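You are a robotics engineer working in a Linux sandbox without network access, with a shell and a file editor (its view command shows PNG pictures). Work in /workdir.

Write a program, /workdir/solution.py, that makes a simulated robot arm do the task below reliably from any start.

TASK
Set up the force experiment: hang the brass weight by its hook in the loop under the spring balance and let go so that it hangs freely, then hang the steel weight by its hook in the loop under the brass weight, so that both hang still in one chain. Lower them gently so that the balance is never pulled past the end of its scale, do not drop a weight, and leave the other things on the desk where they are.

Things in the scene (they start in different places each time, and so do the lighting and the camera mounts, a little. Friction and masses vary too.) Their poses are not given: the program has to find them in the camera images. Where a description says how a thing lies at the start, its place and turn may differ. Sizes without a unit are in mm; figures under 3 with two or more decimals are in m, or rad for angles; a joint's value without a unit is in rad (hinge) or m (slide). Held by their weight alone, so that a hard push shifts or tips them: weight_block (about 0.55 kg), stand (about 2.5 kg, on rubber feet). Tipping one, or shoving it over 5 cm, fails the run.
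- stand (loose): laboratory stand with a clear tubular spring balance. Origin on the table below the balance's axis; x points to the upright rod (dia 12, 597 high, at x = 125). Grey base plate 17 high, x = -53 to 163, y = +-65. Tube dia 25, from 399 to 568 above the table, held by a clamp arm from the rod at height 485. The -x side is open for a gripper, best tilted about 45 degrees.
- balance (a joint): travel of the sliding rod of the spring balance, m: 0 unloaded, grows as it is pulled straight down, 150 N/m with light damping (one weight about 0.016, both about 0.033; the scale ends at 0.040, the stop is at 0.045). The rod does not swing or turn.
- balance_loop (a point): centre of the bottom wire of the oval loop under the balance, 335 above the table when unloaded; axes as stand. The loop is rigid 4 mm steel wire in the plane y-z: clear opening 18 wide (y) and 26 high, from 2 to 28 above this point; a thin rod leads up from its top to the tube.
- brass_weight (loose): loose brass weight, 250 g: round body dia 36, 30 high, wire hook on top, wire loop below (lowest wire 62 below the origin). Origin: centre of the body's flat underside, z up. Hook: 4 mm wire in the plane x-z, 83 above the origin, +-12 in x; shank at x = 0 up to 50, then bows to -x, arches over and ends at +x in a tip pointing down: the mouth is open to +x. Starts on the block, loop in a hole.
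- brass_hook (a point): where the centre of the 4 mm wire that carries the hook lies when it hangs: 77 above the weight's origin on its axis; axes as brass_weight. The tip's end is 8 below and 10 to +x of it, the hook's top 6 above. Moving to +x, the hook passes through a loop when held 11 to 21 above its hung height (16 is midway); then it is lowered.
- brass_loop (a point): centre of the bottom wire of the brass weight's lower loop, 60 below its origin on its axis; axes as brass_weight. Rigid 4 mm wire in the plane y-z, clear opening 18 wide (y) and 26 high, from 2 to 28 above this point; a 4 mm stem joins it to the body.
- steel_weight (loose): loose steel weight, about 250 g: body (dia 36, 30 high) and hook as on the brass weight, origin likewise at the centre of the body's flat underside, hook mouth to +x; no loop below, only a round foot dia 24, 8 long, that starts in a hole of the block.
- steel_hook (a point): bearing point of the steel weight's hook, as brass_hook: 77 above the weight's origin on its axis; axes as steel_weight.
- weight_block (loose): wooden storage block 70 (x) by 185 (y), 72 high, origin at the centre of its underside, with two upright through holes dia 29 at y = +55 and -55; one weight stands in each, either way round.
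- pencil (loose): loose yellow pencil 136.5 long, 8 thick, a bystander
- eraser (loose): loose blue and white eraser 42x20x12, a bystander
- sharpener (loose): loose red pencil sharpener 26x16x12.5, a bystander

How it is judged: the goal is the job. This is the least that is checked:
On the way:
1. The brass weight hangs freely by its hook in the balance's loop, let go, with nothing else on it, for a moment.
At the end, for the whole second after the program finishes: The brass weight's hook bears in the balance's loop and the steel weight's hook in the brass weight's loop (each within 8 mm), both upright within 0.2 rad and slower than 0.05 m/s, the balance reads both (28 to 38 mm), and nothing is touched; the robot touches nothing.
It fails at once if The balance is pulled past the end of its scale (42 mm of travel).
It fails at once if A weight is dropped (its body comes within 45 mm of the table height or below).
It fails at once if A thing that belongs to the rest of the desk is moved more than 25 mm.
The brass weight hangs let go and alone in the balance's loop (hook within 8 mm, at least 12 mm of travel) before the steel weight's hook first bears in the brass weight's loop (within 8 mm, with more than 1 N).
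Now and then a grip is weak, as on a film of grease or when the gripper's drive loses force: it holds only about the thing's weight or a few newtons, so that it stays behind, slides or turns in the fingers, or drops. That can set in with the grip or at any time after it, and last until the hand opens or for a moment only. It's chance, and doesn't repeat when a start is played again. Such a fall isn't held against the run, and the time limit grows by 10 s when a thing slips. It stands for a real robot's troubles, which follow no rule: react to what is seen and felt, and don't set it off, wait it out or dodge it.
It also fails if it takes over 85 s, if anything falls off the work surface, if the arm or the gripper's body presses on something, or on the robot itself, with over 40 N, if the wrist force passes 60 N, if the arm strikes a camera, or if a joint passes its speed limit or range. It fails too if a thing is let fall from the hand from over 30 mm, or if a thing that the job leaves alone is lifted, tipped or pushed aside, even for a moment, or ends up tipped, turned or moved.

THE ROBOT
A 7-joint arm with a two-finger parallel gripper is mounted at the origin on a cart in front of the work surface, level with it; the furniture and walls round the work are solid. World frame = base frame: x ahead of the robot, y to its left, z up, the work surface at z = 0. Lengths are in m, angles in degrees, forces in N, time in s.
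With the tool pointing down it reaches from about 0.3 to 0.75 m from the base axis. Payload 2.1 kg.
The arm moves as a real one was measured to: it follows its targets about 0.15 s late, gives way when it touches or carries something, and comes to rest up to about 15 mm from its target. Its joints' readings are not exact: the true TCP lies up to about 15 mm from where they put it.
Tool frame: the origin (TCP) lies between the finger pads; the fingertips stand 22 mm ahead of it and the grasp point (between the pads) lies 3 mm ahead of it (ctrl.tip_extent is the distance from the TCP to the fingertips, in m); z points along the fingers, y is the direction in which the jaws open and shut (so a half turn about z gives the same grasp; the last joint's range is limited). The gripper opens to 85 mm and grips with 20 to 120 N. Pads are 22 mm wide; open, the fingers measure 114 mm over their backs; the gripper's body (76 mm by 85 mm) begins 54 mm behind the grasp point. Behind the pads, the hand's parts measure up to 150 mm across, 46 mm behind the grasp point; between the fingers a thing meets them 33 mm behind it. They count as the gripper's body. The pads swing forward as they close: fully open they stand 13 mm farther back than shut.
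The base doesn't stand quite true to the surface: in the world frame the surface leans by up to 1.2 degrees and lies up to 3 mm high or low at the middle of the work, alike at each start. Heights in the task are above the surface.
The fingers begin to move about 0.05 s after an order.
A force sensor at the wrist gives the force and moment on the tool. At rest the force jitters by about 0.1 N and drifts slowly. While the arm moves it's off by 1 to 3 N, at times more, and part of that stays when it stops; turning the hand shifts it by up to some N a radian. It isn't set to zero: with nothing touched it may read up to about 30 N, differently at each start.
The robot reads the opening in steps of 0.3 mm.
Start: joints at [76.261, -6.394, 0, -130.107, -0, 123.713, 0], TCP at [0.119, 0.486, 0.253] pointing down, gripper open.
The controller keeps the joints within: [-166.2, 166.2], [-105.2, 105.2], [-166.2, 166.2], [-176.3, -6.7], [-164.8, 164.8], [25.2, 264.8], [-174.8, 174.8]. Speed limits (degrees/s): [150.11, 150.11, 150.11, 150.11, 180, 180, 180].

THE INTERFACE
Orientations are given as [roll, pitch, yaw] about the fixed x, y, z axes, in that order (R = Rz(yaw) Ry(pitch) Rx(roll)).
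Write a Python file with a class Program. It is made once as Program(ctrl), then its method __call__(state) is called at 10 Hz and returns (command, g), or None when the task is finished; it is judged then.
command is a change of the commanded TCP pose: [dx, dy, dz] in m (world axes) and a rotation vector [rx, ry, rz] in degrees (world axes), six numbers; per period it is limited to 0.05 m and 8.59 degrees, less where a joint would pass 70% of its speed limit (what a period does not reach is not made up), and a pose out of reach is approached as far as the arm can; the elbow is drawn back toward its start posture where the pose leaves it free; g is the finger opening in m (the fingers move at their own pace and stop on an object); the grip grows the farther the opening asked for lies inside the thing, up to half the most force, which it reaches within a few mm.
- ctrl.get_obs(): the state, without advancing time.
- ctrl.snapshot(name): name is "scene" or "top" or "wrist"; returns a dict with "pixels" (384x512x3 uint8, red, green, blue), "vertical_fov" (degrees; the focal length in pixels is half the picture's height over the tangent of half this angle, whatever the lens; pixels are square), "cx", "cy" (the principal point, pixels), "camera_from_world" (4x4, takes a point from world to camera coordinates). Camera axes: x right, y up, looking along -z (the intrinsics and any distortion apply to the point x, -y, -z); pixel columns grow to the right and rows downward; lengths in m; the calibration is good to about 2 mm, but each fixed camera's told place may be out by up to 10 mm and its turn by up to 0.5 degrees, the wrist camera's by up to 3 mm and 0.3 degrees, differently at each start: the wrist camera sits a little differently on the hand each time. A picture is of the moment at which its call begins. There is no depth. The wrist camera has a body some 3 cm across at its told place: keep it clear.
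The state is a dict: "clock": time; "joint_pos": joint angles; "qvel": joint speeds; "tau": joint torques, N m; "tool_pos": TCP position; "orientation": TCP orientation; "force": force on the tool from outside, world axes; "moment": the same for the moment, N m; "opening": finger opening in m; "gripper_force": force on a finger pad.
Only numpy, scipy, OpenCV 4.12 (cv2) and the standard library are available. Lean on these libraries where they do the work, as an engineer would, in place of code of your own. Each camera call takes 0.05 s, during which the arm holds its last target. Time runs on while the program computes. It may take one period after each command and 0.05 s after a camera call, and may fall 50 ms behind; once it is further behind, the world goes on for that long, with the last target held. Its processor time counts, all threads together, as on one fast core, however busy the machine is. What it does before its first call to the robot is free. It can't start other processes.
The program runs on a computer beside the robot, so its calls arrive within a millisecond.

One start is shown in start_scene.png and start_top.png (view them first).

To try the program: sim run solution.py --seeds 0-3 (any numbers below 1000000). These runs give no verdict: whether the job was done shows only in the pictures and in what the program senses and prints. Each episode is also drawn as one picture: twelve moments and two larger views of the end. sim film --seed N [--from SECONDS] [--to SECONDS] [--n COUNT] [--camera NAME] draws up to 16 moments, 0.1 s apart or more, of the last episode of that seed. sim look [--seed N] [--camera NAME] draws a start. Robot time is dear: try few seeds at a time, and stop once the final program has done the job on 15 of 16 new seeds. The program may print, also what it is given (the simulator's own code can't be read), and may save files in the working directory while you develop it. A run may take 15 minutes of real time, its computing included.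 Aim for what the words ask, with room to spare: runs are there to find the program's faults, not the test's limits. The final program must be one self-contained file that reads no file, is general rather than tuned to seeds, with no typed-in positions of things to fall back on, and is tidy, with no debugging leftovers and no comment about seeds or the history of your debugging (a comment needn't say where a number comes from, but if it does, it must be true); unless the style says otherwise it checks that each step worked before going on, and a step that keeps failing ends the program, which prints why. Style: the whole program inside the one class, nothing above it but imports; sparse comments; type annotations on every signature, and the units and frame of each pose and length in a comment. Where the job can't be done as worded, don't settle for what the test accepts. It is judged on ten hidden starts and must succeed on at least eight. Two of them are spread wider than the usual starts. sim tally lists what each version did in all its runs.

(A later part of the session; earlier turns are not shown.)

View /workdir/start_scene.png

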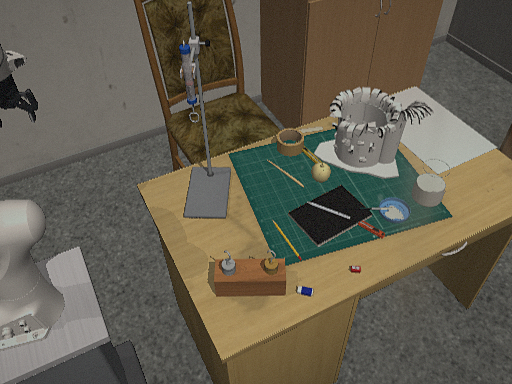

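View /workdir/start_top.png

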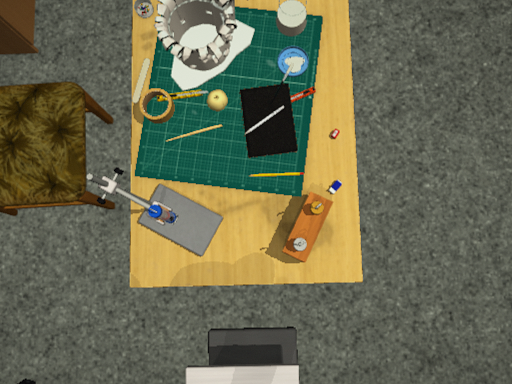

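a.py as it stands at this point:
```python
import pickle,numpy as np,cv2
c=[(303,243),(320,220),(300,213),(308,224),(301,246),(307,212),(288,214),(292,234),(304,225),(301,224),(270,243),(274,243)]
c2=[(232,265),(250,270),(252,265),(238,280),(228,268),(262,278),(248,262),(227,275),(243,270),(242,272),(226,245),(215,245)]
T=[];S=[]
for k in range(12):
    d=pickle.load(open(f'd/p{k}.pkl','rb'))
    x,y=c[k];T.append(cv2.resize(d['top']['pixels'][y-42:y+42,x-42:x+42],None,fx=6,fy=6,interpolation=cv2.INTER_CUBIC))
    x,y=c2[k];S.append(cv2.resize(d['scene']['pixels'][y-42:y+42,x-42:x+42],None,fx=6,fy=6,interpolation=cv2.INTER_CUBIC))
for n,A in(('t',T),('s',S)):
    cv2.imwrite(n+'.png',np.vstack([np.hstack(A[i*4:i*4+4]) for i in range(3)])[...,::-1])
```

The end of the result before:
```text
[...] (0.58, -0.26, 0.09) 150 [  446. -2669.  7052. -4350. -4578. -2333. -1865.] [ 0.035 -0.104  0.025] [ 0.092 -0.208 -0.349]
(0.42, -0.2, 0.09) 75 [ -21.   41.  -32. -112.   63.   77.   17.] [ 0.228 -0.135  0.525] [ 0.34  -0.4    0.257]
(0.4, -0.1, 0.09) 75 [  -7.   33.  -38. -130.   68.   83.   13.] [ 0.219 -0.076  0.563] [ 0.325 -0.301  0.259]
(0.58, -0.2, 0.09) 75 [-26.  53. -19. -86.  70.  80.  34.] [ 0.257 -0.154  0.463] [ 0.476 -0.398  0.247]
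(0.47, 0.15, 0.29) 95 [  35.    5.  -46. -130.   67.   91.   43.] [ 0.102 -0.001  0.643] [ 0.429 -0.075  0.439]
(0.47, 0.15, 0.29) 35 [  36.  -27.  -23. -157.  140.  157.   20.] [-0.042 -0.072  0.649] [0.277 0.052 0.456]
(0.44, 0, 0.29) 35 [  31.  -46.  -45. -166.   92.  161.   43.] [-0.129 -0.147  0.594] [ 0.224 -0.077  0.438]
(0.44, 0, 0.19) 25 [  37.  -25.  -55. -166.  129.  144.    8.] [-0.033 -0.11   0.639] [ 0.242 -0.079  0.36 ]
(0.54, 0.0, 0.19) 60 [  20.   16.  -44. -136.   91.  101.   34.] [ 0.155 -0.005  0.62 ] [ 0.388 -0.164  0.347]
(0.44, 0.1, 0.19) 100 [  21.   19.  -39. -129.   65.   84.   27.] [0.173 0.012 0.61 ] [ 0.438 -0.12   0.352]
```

```bash
cd /workdir; cat > base.py <<'E'
from collections.abc import Generator
from typing import Any

import cv2
import numpy as np
from scipy.interpolate import CubicSpline
from scipy.optimize import least_squares
from scipy.spatial.transform import Rotation


class Program:
    def __init__(self, ctrl):
        self.ctrl = ctrl
        self.script = self.run()
        self.grip = 0.085

    def __call__(self, state):
        self.state = state
        return next(self.script, None)

    @staticmethod
    def pose(p, yaw=0.0):
        T = np.eye(4)
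        T[:3, :3] = Rotation.from_euler("z", yaw, degrees=True).as_matrix()
        T[:3, 3] = p
        return T

    @staticmethod
    def project(view, points):
        C = view["camera_from_world"]
        p = np.asarray(points) @ C[:3, :3].T + C[:3, 3]
        f = view["pixels"].shape[0] / 2 / np.tan(np.radians(view["vertical_fov"]) / 2)
        return np.stack([view["cx"] - f * p[..., 0] / p[..., 2], view["cy"] + f * p[..., 1] / p[..., 2]], -1)

    def plan_view(self, view, centre, half, z):
        x, y = np.meshgrid(*(c + 0.002 * np.arange(-half, half + 1) for c in centre[:2]), indexing="ij")
        grid = np.stack([x, y, np.full_like(x, z)], -1)
        rgb = cv2.remap(view["pixels"], self.project(view, grid).astype(np.float32), None, cv2.INTER_LINEAR)
        return rgb.astype(np.float32) + 1, grid

    def match_rectangle(self, mask, grid, box, yaws):
        half = int(np.hypot(max(map(abs, box[:2])), box[2]) / 0.002) + 8
        x, y = np.mgrid[-half:half + 1, -half:half + 1] * 0.002
        best = (-np.inf, None, None)
        for yaw in yaws:
            c, s = np.cos(np.radians(yaw)), np.sin(np.radians(yaw))
            u, v = c * x + s * y, c * y - s * x
            out = np.maximum(np.maximum(box[0] - u, u - box[1]), abs(v) - box[2])
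            inside, rim = out < 0, (out >= 0) & (out < 0.014)
            kernel = (inside / inside.sum() - rim / rim.sum()).astype(np.float32)
            _, score, _, (j, i) = cv2.minMaxLoc(cv2.matchTemplate(mask.astype(np.float32), kernel, cv2.TM_CCORR))
            if score > best[0]:
                best = (score, grid[i + half, j + half], yaw)
        return best

    def survey(self):
        top, scene = self.ctrl.snapshot("top"), self.ctrl.snapshot("scene")
        rgb, grid = self.plan_view(top, (0.5, 0.0), 240, 0.072)
        r, g, b = cv2.split(rgb)
        wood = (g < 0.7 * r) & (b < 0.75 * g) & (r > 40)
        box = (-0.035, 0.035, 0.0925)
        _, p, yaw = self.match_rectangle(wood, grid, box, np.arange(0, 180, 12))
        rgb, grid = self.plan_view(top, p, 70, 0.072)
        r, g, b = cv2.split(rgb)
        wood = (g < 0.7 * r) & (b < 0.75 * g) & (r > 40)
        score, p, yaw = self.match_rectangle(wood, grid, box, yaw + np.arange(-9, 10, 1.5))
        block = self.pose(p, yaw)
        seats = [block[:3, 3] + side * 0.055 * block[:3, 1] for side in (1, -1)]
        tint = []
        for seat in seats:
            rgb, _ = self.plan_view(top, seat, 5, 0.102)
            tint.append(np.median(rgb[..., 2] / rgb[..., 0]))
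        self.seats = [seats[i] for i in np.argsort(tint)]
        self.block = block
        print('block', score, p, yaw, tint)

        rgb, grid = self.plan_view(top, (0.5, 0.0), 200, 0.565)
        r, g, b = cv2.split(rgb)
        blue = ((b > 1.7 * r) & (b > 1.25 * g) & (b > 50)).astype(np.uint8)
        count, labels, stats, _ = cv2.connectedComponentsWithStats(cv2.morphologyEx(blue, cv2.MORPH_CLOSE, np.ones((3, 3))))
        found = []
        for k in range(1, count):
            if not 40 < stats[k, cv2.CC_STAT_AREA] < 400:
                continue
            cap = grid[labels == k].mean(0)
            rgb, plate = self.plan_view(top, cap, 110, 0.017)
            grey = np.ptp(rgb, axis=2) < 0.28 * rgb.max(2)
            score, p, yaw = self.match_rectangle(grey, plate, (-0.053, 0.163, 0.065), np.arange(0, 360, 10))
            score, p, yaw = self.match_rectangle(grey, plate, (-0.053, 0.163, 0.065), yaw + np.arange(-6, 7))
            found.append((score, cap, p, yaw))
            print('  cand', found[-1])
        score, cap, p, yaw = max(found, key=lambda f: f[0])
        self.stand = self.pose([*(cap[:2] + p[:2]) / 2, 0], yaw)
        self.stand_yaw = yaw
E
cat > t1.py <<'E'
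import pickle,time,numpy as np
from base import Program
np.set_printoptions(precision=3,suppress=True)
class C:
    def snapshot(s,n): return s.d[n]
Program.run=lambda s:None
for k in range(12):
    c=C();c.d=pickle.load(open(f'd/p{k}.pkl','rb'));p=Program(c);t=time.process_time();p.survey();print(k,time.process_time()-t,p.seats)
E
python3 t1.py
```

```text
block 0.7340458035469055 [ 0.5   -0.178  0.072] 84.0 [np.float32(0.9025641), np.float32(0.25)]
  cand (0.8573731184005737, array([0.509, 0.141, 0.565]), array([0.515, 0.141, 0.017]), np.int64(90))
  cand (0.04246829077601433, array([ 0.58 , -0.186,  0.565]), array([ 0.568, -0.216,  0.017]), np.int64(169))
  cand (0.6882211565971375, array([ 0.821, -0.132,  0.565]), array([ 0.803, -0.106,  0.017]), np.int64(6))
0 0.35791436099999996 [array([ 0.555, -0.184,  0.072]), array([ 0.445, -0.172,  0.072])]
block 0.7304083704948425 [ 0.542 -0.23   0.072] 54.0 [np.float32(0.8629442), np.float32(0.22406639)]
  cand (0.8765251040458679, array([0.553, 0.1  , 0.565]), array([0.565, 0.102, 0.017]), np.int64(71))
  cand (0.04033062234520912, array([ 0.618, -0.19 ,  0.565]), array([ 0.588, -0.22 ,  0.017]), np.int64(169))
  cand (0.6720526814460754, array([ 0.823, -0.137,  0.565]), array([ 0.809, -0.107,  0.017]), np.int64(11))
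1 0.376377596 [array([ 0.586, -0.262,  0.072]), array([ 0.498, -0.198,  0.072])]
block 0.8046562075614929 [ 0.56  -0.19   0.072] 52.5 [np.float32(0.8989899), np.float32(0.23966943)]
  cand (0.8797894716262817, array([0.501, 0.027, 0.565]), array([0.509, 0.025, 0.017]), np.int64(41))
  cand (0.04332335665822029, array([ 0.614, -0.21 ,  0.565]), array([ 0.614, -0.218,  0.017]), np.int64(169))
2 0.28551194999999985 [array([ 0.604, -0.223,  0.072]), array([ 0.516, -0.157,  0.072])]
block 0.8135799765586853 [ 0.512 -0.208  0.072] 58.5 [np.float32(0.1923077), np.float32(0.8359375)]
  cand (0.8601298928260803, array([0.577, 0.093, 0.565]), array([0.585, 0.099, 0.017]), np.int64(81))
  cand (0.050021372735500336, array([ 0.6  , -0.193,  0.565]), array([ 0.57 , -0.223,  0.017]), np.int64(349))
3 0.27628796300000014 [array([ 0.465, -0.179,  0.072]), array([ 0.559, -0.237,  0.072])]
block 0.796670138835907 [ 0.49  -0.19   0.072] 45.0 [np.float32(1.0045662), np.float32(0.2688679)]
  cand (0.881050169467926, array([ 0.505, -0.002,  0.565]), array([ 0.513, -0.   ,  0.017]), np.int64(49))
  cand (0.0723806768655777, array([ 0.581, -0.176,  0.565]), array([ 0.553, -0.146,  0.017]), np.int64(106))
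4 0.2758544230000002 [array([ 0.529, -0.229,  0.072]), array([ 0.451, -0.151,  0.072])]
block 0.7667320966720581 [ 0.576 -0.216  0.072] 37.5 [np.float32(1.0547945), np.float32(0.32093024)]
  cand (0.8542869091033936, array([0.503, 0.093, 0.565]), array([0.511, 0.097, 0.017]), np.int64(84))
  cand (0.0581156387925148, array([ 0.605, -0.203,  0.565]), array([ 0.577, -0.229,  0.017]), np.int64(354))
5 0.2522609140000003 [array([ 0.609, -0.26 ,  0.072]), array([ 0.543, -0.172,  0.072])]
block 0.7703378796577454 [ 0.56  -0.168  0.072] 31.5 [np.float32(0.31958762), np.float32(0.9602649)]
  cand (0.8761160969734192, array([0.485, 0.101, 0.565]), array([0.495, 0.101, 0.017]), np.int64(40))
  cand (0.0605413094162941, array([ 0.579, -0.207,  0.565]), array([ 0.597, -0.177,  0.017]), np.int64(330))
6 0.2554487680000004 [array([ 0.531, -0.121,  0.072]), array([ 0.589, -0.215,  0.072])]
block 0.7807137966156006 [ 0.5   -0.19   0.072] 34.5 [np.float32(0.3137255), np.float32(0.87857145)]
  cand (0.8879821300506592, array([0.501, 0.129, 0.565]), array([0.513, 0.133, 0.017]), np.int64(37))
  cand (0.0545215867459774, array([ 0.586, -0.211,  0.565]), array([ 0.568, -0.221,  0.017]), np.int64(347))
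7 0.2723374220000001 [array([ 0.469, -0.145,  0.072]), array([ 0.531, -0.235,  0.072])]
block 0.765590250492096 [ 0.54  -0.21   0.072] 40.5 [np.float32(1.0880829), np.float32(0.25)]
  cand (0.8081820011138916, array([0.533, 0.138, 0.565]), array([0.543, 0.136, 0.017]), np.int64(88))
  cand (0.047113124281167984, array([ 0.578, -0.209,  0.565]), array([ 0.55 , -0.179,  0.017]), np.int64(319))
8 0.27415900000000004 [array([ 0.576, -0.252,  0.072]), array([ 0.504, -0.168,  0.072])]
block 0.7723636627197266 [ 0.528 -0.212  0.072] 33.0 [np.float32(0.2804878), np.float32(0.8952381)]
  cand (0.8562630414962769, array([0.498, 0.049, 0.565]), array([0.508, 0.055, 0.017]), np.int64(84))
  cand (0.6458753347396851, array([ 0.816, -0.138,  0.565]), array([ 0.8  , -0.108,  0.017]), np.int64(13))
9 0.25361565399999986 [array([ 0.498, -0.166,  0.072]), array([ 0.558, -0.258,  0.072])]
block 0.7968891859054565 [ 0.506 -0.1    0.072] 60.0 [np.float32(0.8947368), np.float32(0.2113402)]
  cand (0.8660712838172913, array([0.484, 0.097, 0.565]), array([0.49 , 0.099, 0.017]), np.int64(37))
  cand (0.04118569195270538, array([ 0.549, -0.217,  0.565]), array([ 0.519, -0.209,  0.017]), np.int64(101))
  cand (0.6989567875862122, array([ 0.796, -0.136,  0.565]), array([ 0.784, -0.106,  0.017]), np.int64(7))
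10 0.3580118060000004 [array([ 0.554, -0.128,  0.072]), array([ 0.458, -0.072,  0.072])]
block 0.7841744422912598 [ 0.502 -0.098  0.072] 66.0 [np.float32(0.9174312), np.float32(0.2713568)]
  cand (0.8771894574165344, array([0.547, 0.006, 0.565]), array([0.557, 0.006, 0.017]), np.int64(67))
  cand (0.03758205473423004, array([ 0.612, -0.181,  0.565]), array([ 0.582, -0.151,  0.017]), np.int64(101))
11 0.24994978099999976 [array([ 0.552, -0.12 ,  0.072]), array([ 0.452, -0.076,  0.072])]
```

```bash
cd /workdir; cat > exp1.py <<'E'
import sys; sys.path.insert(0,'/workdir')
import pickle, os, numpy as np
from base import Program as B, Rotation, CubicSpline
class Program(B):
    def tcp(s):
        T=np.eye(4);T[:3,:3]=Rotation.from_euler('xyz',s.state['orientation'],degrees=True).as_matrix();T[:3,3]=s.state['tool_pos'];return T
    def hand(s,p,yaw,tilt):
        T=np.eye(4);T[:3,:3]=Rotation.from_euler('yz',[180-tilt,yaw],degrees=True).as_matrix();T[:3,3]=p;return T
    def send(s,T):
        d=np.r_[T[:3,3]-s.cmd[:3,3],Rotation.from_matrix(T[:3,:3]@s.cmd[:3,:3].T).as_rotvec(degrees=True)]
        s.cmd=T.copy();s.log.append((s.state,T.copy()))
        yield d,s.grip
    def go(s,*W,v=.35,w=60,tmin=.5):
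        W=[s.cmd]+list(W);P=np.array([T[:3,3] for T in W]);R=Rotation.from_matrix([T[:3,:3] for T in W])
        d=np.maximum(np.linalg.norm(np.diff(P,axis=0),axis=1)/v,np.degrees((R[1:]*R[:-1].inv()).magnitude())/w)+1e-6
        t=np.r_[0,np.cumsum(d)];n=int(max(tmin,t[-1]*1.5)*10)+1
        from scipy.spatial.transform import RotationSpline
        sp=CubicSpline(t,P,bc_type='natural');sr=RotationSpline(t,R)
        for u in np.linspace(0,1,n+1)[1:]:
            x=t[-1]*u*u*(3-2*u);T=np.eye(4);T[:3,3]=sp(x);T[:3,:3]=sr(x).as_matrix();yield from s.send(T)
    def wait(s,n):
        for i in range(n): yield from s.send(s.cmd)
    def snap(s,name):
        v=s.ctrl.snapshot('wrist');v['st']=s.state;v['name']=name;s.views.append(v)
        print(name,round(s.state['clock'],1),((s.state['tool_pos']-s.cmd[:3,3])*1000).round(1),Rotation.from_matrix(s.tcp()[:3,:3]@s.cmd[:3,:3].T).as_rotvec(degrees=True).round(1),s.state['joint_pos'].round(),s.state['force'].round(1))
    def run(s):
        s.log=[];s.views=[];s.cmd=s.tcp()
        s.survey()
        W=[s.hand([r*np.cos(np.radians(a)),r*np.sin(np.radians(a)),.3],h,t) for a,r,h,t in((55,.33,225,0),(20,.29,175,0),(-20,.31,130,15))]
        seat=s.seats[0];yaw=100;f=np.array([np.cos(np.radians(yaw)),np.sin(np.radians(yaw)),0]);z=np.array([0,0,1.])
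        g=seat+z*.017
        yield from s.go(*W,s.hand(g-f*.08+z*.06,yaw,52),v=.45,w=80)
        yield from s.wait(8);s.snap('w0')
        yield from s.go(s.hand(g-f*.05+z*.03,yaw,52));yield from s.wait(8);s.snap('w1')
        yield from s.go(s.hand(g-f*.05+z*.03,yaw-25,52));yield from s.wait(8);s.snap('w2')
        yield from s.go(s.hand(g-f*.01+z*.012,yaw,52));yield from s.wait(8);s.snap('w3')
        yield from s.go(s.hand(g-f*.06+z*.06,yaw,52))
        yaw=s.stand_yaw;f=s.stand[:3,0];l=s.stand[:3,1];g=s.stand[:3,3]+z*.289
        yield from s.go(s.hand(g-f*.18,yaw,52),s.hand(g-f*.08,yaw,52));yield from s.wait(8);s.snap('s0')
        yield from s.go(s.hand(g-f*.05,yaw,52));yield from s.wait(8);s.snap('s1')
        yield from s.go(s.hand(g-f*.05+l*.03,yaw,52));yield from s.wait(8);s.snap('s2')
        yield from s.go(s.hand(g-f*.03,yaw,52));yield from s.wait(8);s.snap('s3')
        for d in (f,z,-z,l):
          for i in range(12):
            T=s.cmd.copy();T[:3,3]+=d*.0005;yield from s.send(T)
          yield from s.wait(4)
        k=len([f for f in os.listdir('/workdir/d') if f.startswith('e')])
        pickle.dump((s.log,s.views,s.seats,s.stand),open(f'/workdir/d/e{k}.pkl','wb'))
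E
time sim run exp1.py --seeds 0; cat > v.py <<'E'
import pickle,sys,cv2,numpy as np
log,V,_,_=pickle.load(open(sys.argv[1],'rb'))
A=[v['pixels'] for v in V]
cv2.imwrite('t.png',np.vstack([np.hstack(A[i*4:i*4+4]) for i in range(2)])[...,::-1])
E
python3 v.py d/e0.pkl
```

View /workdir/t.png

```text
seed 0: ran (24.72 s, 0.32 s of it while the program computed)
  peaks (forces smoothed over 0.04 s; joint_speed as a share of its limit): {'wrist_N': 1.67, 'joint_speed': 0.72}
  printed:
    block 0.7321105003356934 [ 0.5   -0.178  0.072] 84.0 [np.float32(0.9017341), np.float32(0.25)]
      cand (0.8564667105674744, array([0.50866667, 0.14063333, 0.565     ]), array([0.51466667, 0.14063333, 0.017     ]), np.int64(90))
      cand (0.04261080175638199, array([ 0.57962791, -0.18595349,  0.565     ]), array([ 0.56762791, -0.20595349,  0.017     ]), np.int64(169))
      cand (0.6837477684020996, array([ 0.82065753, -0.1316274 ,  0.565     ]), array([ 0.80465753, -0.1036274 ,  0.017     ]), np.int64(5))
    w0 5.0 [-1.1  1.2 -1.9] [-0.2 -1.1  0.6] [-35.  55.  -5. -59.  37.  73.  36.] [ 2.6  1.6 -9.9]
    w1 6.5 [ 1.4 -1.3 -1.7] [ 0.6 -0.7  1.2] [-40.  54.   6. -67.  29.  80.  37.] [ 2.4  1.9 -9.7]
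    w2 8.0 [-0.3 -1.4 -2. ] [ 0.  -0.5  1.8] [-49.  40.  12. -94.  40. 103.  45.] [ 2.   1.5 -9.7]
    w3 9.6 [ 2.5  0.4 -1.9] [-1.2 -0.2 -1.5] [-46.  47.  16. -83.  25.  93.  41.] [ 2.5  1.9 -9.5]
    s0 12.6 [-0.8 -1.5 -2.3] [-0.1  0.1  2.1] [ -34.    4.   20. -122.   49.  101.   53.] [ 2.4  1.9 -9.6]
    s1 14.1 [-0.8 -1.5 -2.2] [-0.2  0.1  2.3] [ -24.    2.   14. -124.   51.  103.   54.] [ 2.2  2.  -9.6]
    s2 15.5 [-0.9 -1.8 -1.5] [-0.7  0.8  1.3] [ -19.   -3.    7. -129.   52.  103.   54.] [ 2.1  1.5 -9.7]
    s3 17.0 [-6.1 -1.7 -2.2] [-0.8 -0.5  1.6] [ -14.    0.    6. -126.   53.  106.   55.] [ 2.2  1.7 -9.9]
seed 0 drawn, picture: /workdir/pics/film_13_0.png
1 run

real	0m33.437s
user	0m0.023s
sys	0m0.017s
```

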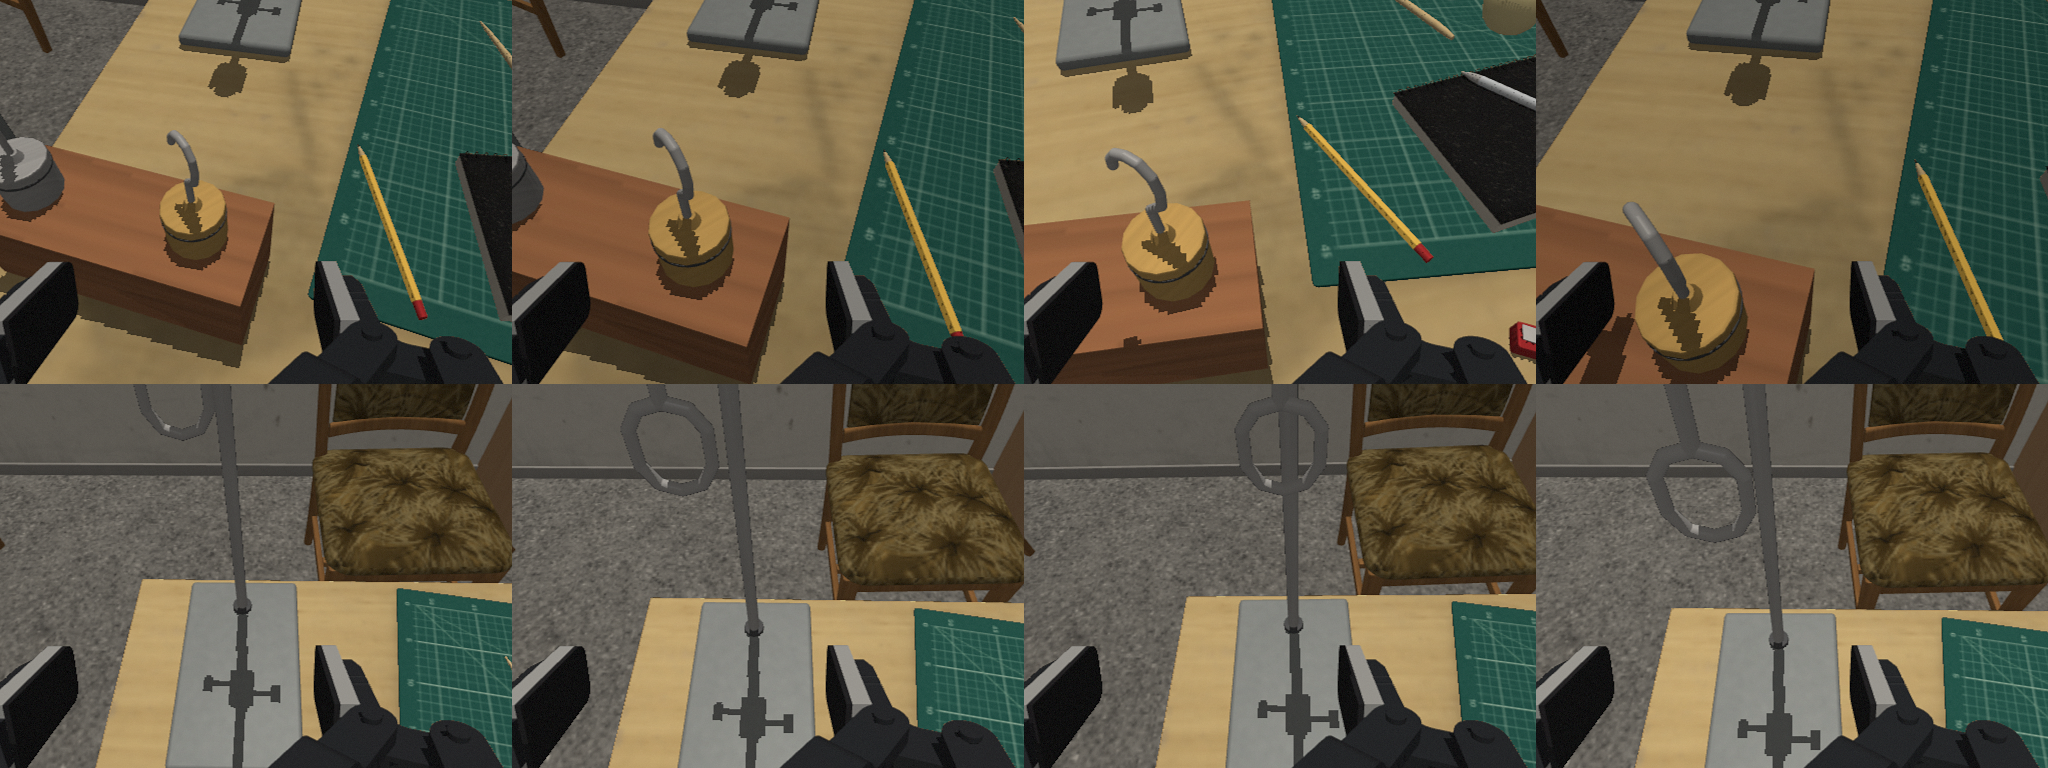

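```bash
cd /workdir; cat > a.py <<'E'
import pickle,sys,cv2,numpy as np
from scipy.spatial.transform import Rotation as Ro
np.set_printoptions(precision=1,suppress=True,linewidth=200)
log,V,_,_=pickle.load(open('d/e0.pkl','rb'))
A=[V[2]['pixels'][130:330,50:250],V[3]['pixels'][184:384,50:250],V[5]['pixels'][0:200,60:260],V[7]['pixels'][0:200,70:270]]
A=[cv2.resize(cv2.convertScaleAbs(a,alpha=1.5),None,fx=4,fy=4,interpolation=cv2.INTER_CUBIC) for a in A]
cv2.imwrite('t.png',np.vstack([np.hstack(A[i*2:i*2+2]) for i in range(2)])[...,::-1])
for st,T in log[36:64]+log[-80:]:
    R=Ro.from_euler('xyz',st['orientation'],degrees=True)
    print(round(st['clock'],2),T[:3,3]*1000,(st['tool_pos']-T[:3,3])*1000,(R*Ro.from_matrix(T[:3,:3]).inv()).as_rotvec(degrees=True),st['force'],st['joint_pos'][:3])
E
python3 a.py
```

View /workdir/t.png

View /workdir/pics/film_13_0.png

```text
4.02 [ 566.2 -261.8  150.3] [-29.4   9.5   3.8] [-5.8 -3.   2.4] [ 2.5  2.3 -9.7] [-21.   44.9 -23.7]
4.12 [ 568.6 -262.5  149. ] [-18.5   5.9  -0.6] [-4.3 -2.5  1.5] [ 3.5  0.6 -9.8] [-24.3  48.7 -20.5]
4.22 [ 568.6 -262.5  149. ] [-9.   2.7 -4.4] [-3.1 -1.9  0.8] [ 3.2  0.8 -9.4] [-26.9  51.7 -17.8]
4.32 [ 568.6 -262.5  149. ] [-2.7  1.  -6.3] [-2.  -1.7  0.3] [  2.9   1.7 -10.1] [-28.9  53.8 -15.6]
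4.42 [ 568.6 -262.5  149. ] [ 0.9  0.3 -6.3] [-1.2 -1.7 -0.1] [  2.3   1.9 -10.1] [-30.3  54.9 -13.9]
4.52 [ 568.6 -262.5  149. ] [ 1.8 -0.3 -5.2] [-1.  -1.7 -0.1] [  2.5   1.6 -10.1] [-31.4  55.2 -12.3]
4.62 [ 568.6 -262.5  149. ] [ 1.9 -0.3 -3.7] [-0.9 -1.7 -0. ] [ 2.3  1.6 -9.7] [-32.3  55.2 -10.8]
4.72 [ 568.6 -262.5  149. ] [ 1.4  0.1 -3. ] [-0.7 -1.5  0.2] [ 2.4  1.8 -9.6] [-33.1  55.2  -9.4]
4.82 [ 568.6 -262.5  149. ] [ 0.6  0.6 -2.8] [-0.6 -1.4  0.3] [  2.6   1.8 -10. ] [-33.8  55.2  -8. ]
4.92 [ 568.6 -262.5  149. ] [-0.3  0.9 -2.4] [-0.4 -1.2  0.5] [ 2.8  1.9 -9.8] [-34.6  55.2  -6.7]
5.02 [ 568.2 -260.3  146.8] [-0.7 -1.   0.3] [-0.2 -1.1  0.6] [ 2.6  1.6 -9.9] [-35.3  55.2  -5.5]
5.17 [ 567.2 -254.9  141.2] [-0.6 -6.2  6.7] [ 0.  -1.   0.7] [ 2.3  1.1 -9.8] [-36.3  55.2  -3.9]
5.27 [ 566.  -247.8  134. ] [  0.1 -12.8  14. ] [ 0.1 -0.9  0.8] [ 2.7  1.1 -9.6] [-36.7  55.2  -3.1]
5.37 [ 564.7 -240.6  126.8] [  1.5 -17.8  19.3] [ 0.1 -0.8  1.1] [ 2.4  1.3 -8.5] [-37.1  55.2  -2.1]
5.47 [ 563.8 -235.2  121.2] [  3.3 -18.4  17.5] [ 0.2 -0.7  1.2] [ 2.   1.3 -8.9] [-37.2  55.2  -1.1]
5.57 [ 563.4 -233.   119. ] [  4.2 -13.4   9.2] [ 0.4 -0.5  1.1] [ 2.1  1.2 -9.1] [-37.2  55.2  -0.2]
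5.67 [ 563.4 -233.   119. ] [ 4.4 -6.3 -0.3] [ 0.5 -0.2  1.1] [ 3.3  2.3 -9.8] [-37.3  55.1   0.8]
5.77 [ 563.4 -233.   119. ] [ 3.9 -1.7 -5.3] [ 0.6 -0.1  1.1] [  2.9   2.1 -10.5] [-37.5  54.9   1.6]
5.87 [ 563.4 -233.   119. ] [ 3.2 -0.7 -5.2] [ 0.6 -0.2  1.2] [  2.8   1.8 -10. ] [-37.9  54.5   2.3]
5.97 [ 563.4 -233.   119. ] [ 2.3 -1.8 -2.7] [ 0.6 -0.4  1.2] [ 3.   1.7 -9. ] [-38.4  54.1   3. ]
6.07 [ 563.4 -233.   119. ] [ 1.7 -2.6 -1. ] [ 0.6 -0.6  1.2] [ 2.5  2.  -9.4] [-39.   53.8   3.7]
6.17 [ 563.4 -233.   119. ] [ 1.3 -2.4 -0.9] [ 0.6 -0.7  1.2] [ 2.3  1.9 -9.6] [-39.4  53.7   4.4]
6.27 [ 563.4 -233.   119. ] [ 1.3 -1.8 -1.6] [ 0.6 -0.7  1.2] [  2.4   1.6 -10. ] [-39.8  53.7   5. ]
6.37 [ 563.4 -233.   119. ] [ 1.3 -1.3 -1.8] [ 0.6 -0.7  1.2] [ 2.6  1.9 -9.9] [-40.1  53.7   5.6]
6.47 [ 563.4 -233.   119. ] [ 1.4 -1.3 -1.7] [ 0.6 -0.8  2.6] [ 2.4  1.9 -9.7] [-40.5  53.7   6.1]
6.62 [ 563.4 -233.   119. ] [ 1.4 -1.5 -1.4] [ 0.6 -0.8  6.1] [ 2.5  2.2 -9.6] [-40.9  53.7   6.8]
6.72 [ 563.4 -233.   119. ] [ 2.1 -2.1 -2.2] [ 0.5 -0.8 10.5] [ 3.1  1.9 -9.1] [-41.3  53.6   7.2]
6.82 [ 563.4 -233.   119. ] [ 2.6 -4.5 -5.2] [-0.1 -0.6 14.2] [ 3.1  1.7 -9.9] [-41.8  52.9   7.6]
15.32 [481.7  90.6 289. ] [-0.8 -1.9 -1.6] [-0.7  0.8  1.3] [ 2.3  1.6 -9.6] [-19.6  -2.9   8.2]
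15.42 [481.7  90.6 289. ] [-0.9 -1.9 -1.6] [-0.7  0.8  1.3] [ 2.   1.6 -9.6] [-19.2  -2.9   7.8]
15.52 [483.9  92.1 289. ] [-3.1 -3.3 -1.5] [-0.7  0.8  1.3] [ 2.1  1.5 -9.7] [-18.8  -2.9   7.5]
15.67 [489.4  95.8 289. ] [-8.7 -6.9 -1.4] [-0.7  0.8  1.3] [ 2.4  1.6 -9.9] [-18.3  -2.9   7. ]
15.77 [496.7 100.6 289. ] [-15.9 -11.   -1.3] [-0.6  0.8  1.4] [ 2.3  1.4 -9.7] [-18.   -2.9   6.7]
15.87 [503.9 105.4 289. ] [-21.8 -13.3  -0.9] [-0.6  0.6  1.4] [  2.3   1.7 -10. ] [-17.5  -2.9   6.6]
15.97 [509.4 109.2 289. ] [-24.1 -12.5  -0.5] [-0.7  0.1  1.3] [  1.9   1.9 -10.2] [-16.8  -2.8   6.6]
16.07 [511.7 110.6 289. ] [-20.8  -8.6   0.2] [-0.8 -0.4  1.4] [ 2.5  1.4 -9.4] [-16.   -2.3   6.6]
16.17 [511.7 110.6 289. ] [-14.5  -4.1   0.4] [-0.9 -0.6  1.5] [ 2.3  1.7 -9.5] [-15.2  -1.5   6.6]
16.27 [511.7 110.6 289. ] [-9.6 -1.3 -0.4] [-0.9 -0.6  1.6] [ 2.7  1.6 -9.5] [-14.8  -0.7   6.6]
16.37 [511.7 110.6 289. ] [-7.3 -0.7 -1.7] [-0.8 -0.5  1.7] [ 2.3  1.4 -9.7] [-14.7  -0.1   6.6]
16.47 [511.7 110.6 289. ] [-6.4 -1.5 -2.5] [-0.8 -0.4  1.6] [ 2.2  1.7 -9.8] [-14.6   0.1   6.4]
16.57 [511.7 110.6 289. ] [-6.2 -2.1 -2.4] [-0.8 -0.4  1.5] [ 2.3  1.9 -9.7] [-14.5   0.1   6.2]
16.67 [511.7 110.6 289. ] [-6.1 -2.  -2.3] [-0.8 -0.5  1.5] [ 2.2  1.9 -9.6] [-14.3   0.1   6.1]
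16.77 [511.7 110.6 289. ] [-6.1 -1.8 -2.2] [-0.8 -0.5  1.6] [ 2.1  1.8 -9.8] [-14.1   0.1   5.9]
16.87 [511.7 110.6 289. ] [-6.1 -1.7 -2.2] [-0.8 -0.5  1.6] [ 2.3  2.  -9.9] [-13.9   0.1   5.7]
16.97 [511.7 111.1 289. ] [-6.1 -2.2 -2.2] [-0.8 -0.5  1.6] [ 2.2  1.7 -9.9] [-13.7   0.1   5.6]
17.12 [511.7 111.6 289. ] [-6.1 -2.8 -2.2] [-0.8 -0.5  1.6] [ 2.3  1.8 -9.7] [-13.5   0.1   5.3]
17.22 [511.7 112.1 289. ] [-6.2 -3.1 -2.2] [-0.8 -0.5  1.6] [ 2.3  1.7 -9.8] [-13.4   0.1   5.2]
17.32 [511.7 112.6 289. ] [-6.2 -3.1 -2.2] [-0.8 -0.5  1.6] [ 2.3  1.7 -9.8] [-13.2   0.1   5.1]
17.42 [511.7 113.1 289. ] [-6.3 -2.9 -2.2] [-0.8 -0.5  1.7] [  2.2   1.6 -10.1] [-13.1   0.1   5. ]
17.52 [511.7 113.6 289. ] [-6.4 -2.9 -2.1] [-0.8 -0.5  1.7] [  2.2   1.6 -10.1] [-12.9   0.1   4.9]
17.62 [511.7 114.1 289. ] [-6.4 -2.9 -2. ] [-0.7 -0.4  1.7] [  2.2   1.6 -10.1] [-12.7   0.1   4.8]
17.72 [511.7 114.6 289. ] [-6.5 -2.9 -2. ] [-0.7 -0.4  1.8] [  1.8   2.  -10. ] [-12.6   0.1   4.7]
17.82 [511.7 115.1 289. ] [-6.5 -2.9 -1.9] [-0.7 -0.4  1.8] [ 2.1  1.7 -9.7] [-12.4   0.1   4.6]
17.92 [511.7 115.6 289. ] [-6.6 -2.8 -1.8] [-0.7 -0.4  1.8] [ 2.3  2.  -9.8] [-12.3   0.1   4.5]
18.02 [511.7 116.1 289. ] [-6.6 -2.8 -1.8] [-0.7 -0.4  1.8] [ 2.1  1.8 -9.8] [-12.1   0.1   4.4]
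18.12 [511.7 116.6 289. ] [-6.6 -2.8 -1.7] [-0.6 -0.4  1.8] [ 2.5  1.8 -9.6] [-12.    0.1   4.3]
18.22 [511.7 116.6 289. ] [-6.6 -2.3 -1.7] [-0.6 -0.4  1.8] [ 2.2  1.4 -9.7] [-11.8   0.1   4.2]
18.32 [511.7 116.6 289. ] [-6.5 -1.8 -1.7] [-0.6 -0.4  1.9] [ 2.4  1.5 -9.7] [-11.7   0.1   4.1]
18.42 [511.7 116.6 289. ] [-6.5 -1.5 -1.7] [-0.6 -0.4  1.9] [ 2.3  1.6 -9.7] [-11.5   0.1   4. ]
18.52 [511.7 116.6 289. ] [-6.5 -1.5 -1.7] [-0.6 -0.4  1.9] [ 2.3  1.5 -9.6] [-11.4   0.1   3.9]
18.62 [511.7 116.6 289.5] [-6.4 -1.7 -2.2] [-0.6 -0.4  1.8] [ 2.2  1.5 -9.6] [-11.3   0.1   3.8]
18.72 [511.7 116.6 290. ] [-6.4 -1.7 -2.7] [-0.6 -0.4  1.8] [ 2.2  1.6 -9.6] [-11.2   0.1   3.7]
18.82 [511.7 116.6 290.5] [-6.4 -1.7 -3.2] [-0.6 -0.4  1.8] [ 2.2  1.8 -9.7] [-11.1   0.1   3.6]
18.92 [511.7 116.6 291. ] [-6.4 -1.7 -3.6] [-0.6 -0.4  1.8] [ 2.3  1.6 -9.8] [-11.    0.1   3.5]
19.02 [511.7 116.6 291.5] [-6.2 -1.7 -3.9] [-0.6 -0.4  1.8] [ 2.3  1.3 -9.9] [-10.9   0.1   3.4]
19.12 [511.7 116.6 292. ] [-5.9 -1.7 -4. ] [-0.7 -0.4  1.8] [ 2.3  1.6 -9.5] [-10.8   0.1   3.3]
19.22 [511.7 116.6 292.5] [-5.6 -1.7 -4.2] [-0.7 -0.4  1.8] [ 2.2  1.9 -9.6] [-10.8   0.1   3.2]
19.32 [511.7 116.6 293. ] [-5.3 -1.7 -4.4] [-0.7 -0.4  1.7] [ 2.2  1.7 -9.9] [-10.7   0.1   3.2]
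19.42 [511.7 116.6 293.5] [-5.  -1.7 -4.5] [-0.7 -0.4  1.7] [ 2.2  1.7 -9.8] [-10.6   0.1   3.1]
19.52 [511.7 116.6 294. ] [-4.7 -1.7 -4.7] [-0.7 -0.4  1.7] [ 2.3  1.8 -9.6] [-10.5   0.1   3. ]
19.62 [511.7 116.6 294.5] [-4.5 -1.7 -4.9] [-0.7 -0.4  1.7] [ 2.5  2.  -9.7] [-10.4   0.1   2.9]
19.72 [511.7 116.6 295. ] [-4.2 -1.7 -5.1] [-0.7 -0.4  1.6] [ 2.1  1.8 -9.5] [-10.3   0.1   2.8]
19.82 [511.7 116.6 295. ] [-3.9 -1.7 -4.8] [-0.7 -0.5  1.6] [ 2.1  1.7 -9.6] [-10.3   0.1   2.8]
19.92 [511.7 116.6 295. ] [-3.6 -1.7 -4.5] [-0.7 -0.5  1.6] [ 2.3  1.7 -9.7] [-10.2   0.1   2.7]
20.02 [511.7 116.6 295. ] [-3.5 -1.7 -4.3] [-0.7 -0.5  1.6] [ 2.2  1.9 -9.8] [-10.1   0.1   2.6]
20.12 [511.7 116.6 295. ] [-3.5 -1.7 -4.2] [-0.7 -0.5  1.6] [ 2.1  1.9 -9.5] [-10.    0.1   2.5]
20.22 [511.7 116.6 294.5] [-3.5 -1.7 -3.7] [-0.7 -0.5  1.6] [ 2.2  1.9 -9.6] [-10.    0.1   2.5]
20.32 [511.7 116.6 294. ] [-3.5 -1.7 -3.2] [-0.7 -0.5  1.6] [ 2.3  1.8 -9.6] [-9.9  0.1  2.4]
20.42 [511.7 116.6 293.5] [-3.5 -1.7 -2.7] [-0.7 -0.5  1.6] [ 2.2  1.9 -9.6] [-9.8  0.1  2.3]
20.52 [511.7 116.6 293. ] [-3.5 -1.7 -2.2] [-0.7 -0.5  1.6] [ 2.2  1.9 -9.6] [-9.8  0.1  2.3]
20.62 [511.7 116.6 292.5] [-3.5 -1.7 -1.7] [-0.7 -0.5  1.6] [ 2.3  1.9 -9.7] [-9.7  0.1  2.2]
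20.72 [511.7 116.6 292. ] [-3.5 -1.7 -1.2] [-0.7 -0.5  1.6] [ 2.3  1.9 -9.6] [-9.6  0.1  2.2]
20.82 [511.7 116.6 291.5] [-3.5 -1.7 -0.7] [-0.7 -0.5  1.6] [ 2.4  1.9 -9.7] [-9.6  0.1  2.1]
20.92 [511.7 116.6 291. ] [-3.5 -1.7 -0.2] [-0.7 -0.5  1.6] [ 2.1  2.  -9.7] [-9.5  0.1  2.1]
21.02 [511.7 116.6 290.5] [-3.5 -1.7  0.3] [-0.7 -0.5  1.6] [ 2.2  2.  -9.6] [-9.5  0.1  2. ]
21.12 [511.7 116.6 290. ] [-3.5 -1.6  0.8] [-0.7 -0.5  1.6] [ 2.2  2.  -9.8] [-9.5  0.1  2. ]
21.22 [511.7 116.6 289.5] [-3.5 -1.6  1.2] [-0.7 -0.5  1.6] [ 2.5  1.8 -9.5] [-9.4  0.1  1.9]
21.32 [511.7 116.6 289. ] [-3.5 -1.6  1.4] [-0.7 -0.4  1.6] [ 2.1  2.2 -9.9] [-9.4  0.1  1.9]
21.42 [511.7 116.6 289. ] [-3.5 -1.6  1. ] [-0.7 -0.4  1.6] [ 2.3  2.1 -9.5] [-9.3  0.2  1.9]
21.52 [511.7 116.6 289. ] [-3.6 -1.6  0.4] [-0.7 -0.3  1.6] [ 2.2  1.9 -9.7] [-9.3  0.2  1.8]
21.62 [511.7 116.6 289. ] [-3.6 -1.6  0. ] [-0.7 -0.3  1.6] [ 2.3  2.  -9.9] [-9.3  0.3  1.8]
21.72 [511.7 116.6 289. ] [-3.6 -1.6 -0. ] [-0.7 -0.3  1.6] [ 2.5  1.9 -9.8] [-9.2  0.3  1.8]
21.82 [511.2 116.6 289. ] [-3.1 -1.6 -0. ] [-0.7 -0.3  1.6] [ 2.4  2.  -9.8] [-9.2  0.3  1.7]
21.92 [510.7 116.6 289. ] [-2.6 -1.6 -0. ] [-0.7 -0.3  1.6] [ 2.3  1.9 -9.7] [-9.2  0.3  1.7]
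22.02 [510.2 116.6 289. ] [-2.1 -1.6 -0. ] [-0.7 -0.3  1.6] [ 2.4  1.9 -9.8] [-9.2  0.3  1.7]
22.12 [509.7 116.6 289. ] [-1.6 -1.6 -0. ] [-0.7 -0.3  1.6] [ 2.4  1.9 -9.8] [-9.1  0.3  1.7]
22.22 [509.2 116.6 289. ] [-1.1 -1.6 -0. ] [-0.7 -0.3  1.6] [ 2.4  1.9 -9.8] [-9.1  0.3  1.6]
22.32 [508.7 116.6 289. ] [-0.7 -1.6 -0.1] [-0.7 -0.3  1.6] [ 2.4  2.1 -9.7] [-9.1  0.3  1.6]
22.42 [508.2 116.6 289. ] [-0.4 -1.6 -0.3] [-0.7 -0.2  1.6] [ 2.3  2.  -9.7] [-9.1  0.3  1.6]
22.52 [507.7 116.6 289. ] [-0.1 -1.6 -0.6] [-0.7 -0.2  1.6] [ 2.3  2.2 -9.6] [-9.   0.3  1.5]
22.62 [507.2 116.6 289. ] [ 0.1 -1.6 -0.9] [-0.7 -0.2  1.6] [ 2.2  1.8 -9.6] [-9.   0.3  1.5]
22.72 [506.7 116.6 289. ] [ 0.4 -1.6 -1.1] [-0.7 -0.1  1.6] [ 2.4  1.7 -9.7] [-9.   0.3  1.5]
22.82 [506.2 116.6 289. ] [ 0.7 -1.6 -1.4] [-0.7 -0.1  1.6] [ 2.6  2.1 -9.9] [-8.9  0.3  1.4]
22.92 [505.7 116.6 289. ] [ 1.  -1.6 -1.6] [-0.6 -0.   1.6] [ 2.3  2.  -9.5] [-8.9  0.3  1.4]
23.02 [505.7 116.6 289. ] [ 0.8 -1.6 -1.9] [-0.6 -0.   1.6] [ 2.2  1.8 -9.4] [-8.9  0.3  1.4]
23.12 [505.7 116.6 289. ] [ 0.6 -1.5 -2.1] [-0.6  0.   1.6] [ 2.3  1.7 -9.6] [-8.8  0.3  1.3]
23.22 [505.7 116.6 289. ] [ 0.4 -1.5 -2.3] [-0.6  0.   1.6] [ 2.2  1.9 -9.7] [-8.8  0.3  1.3]
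23.32 [505.7 116.6 289. ] [ 0.4 -1.5 -2.3] [-0.6  0.   1.6] [ 2.3  1.9 -9.6] [-8.7  0.3  1.2]
```

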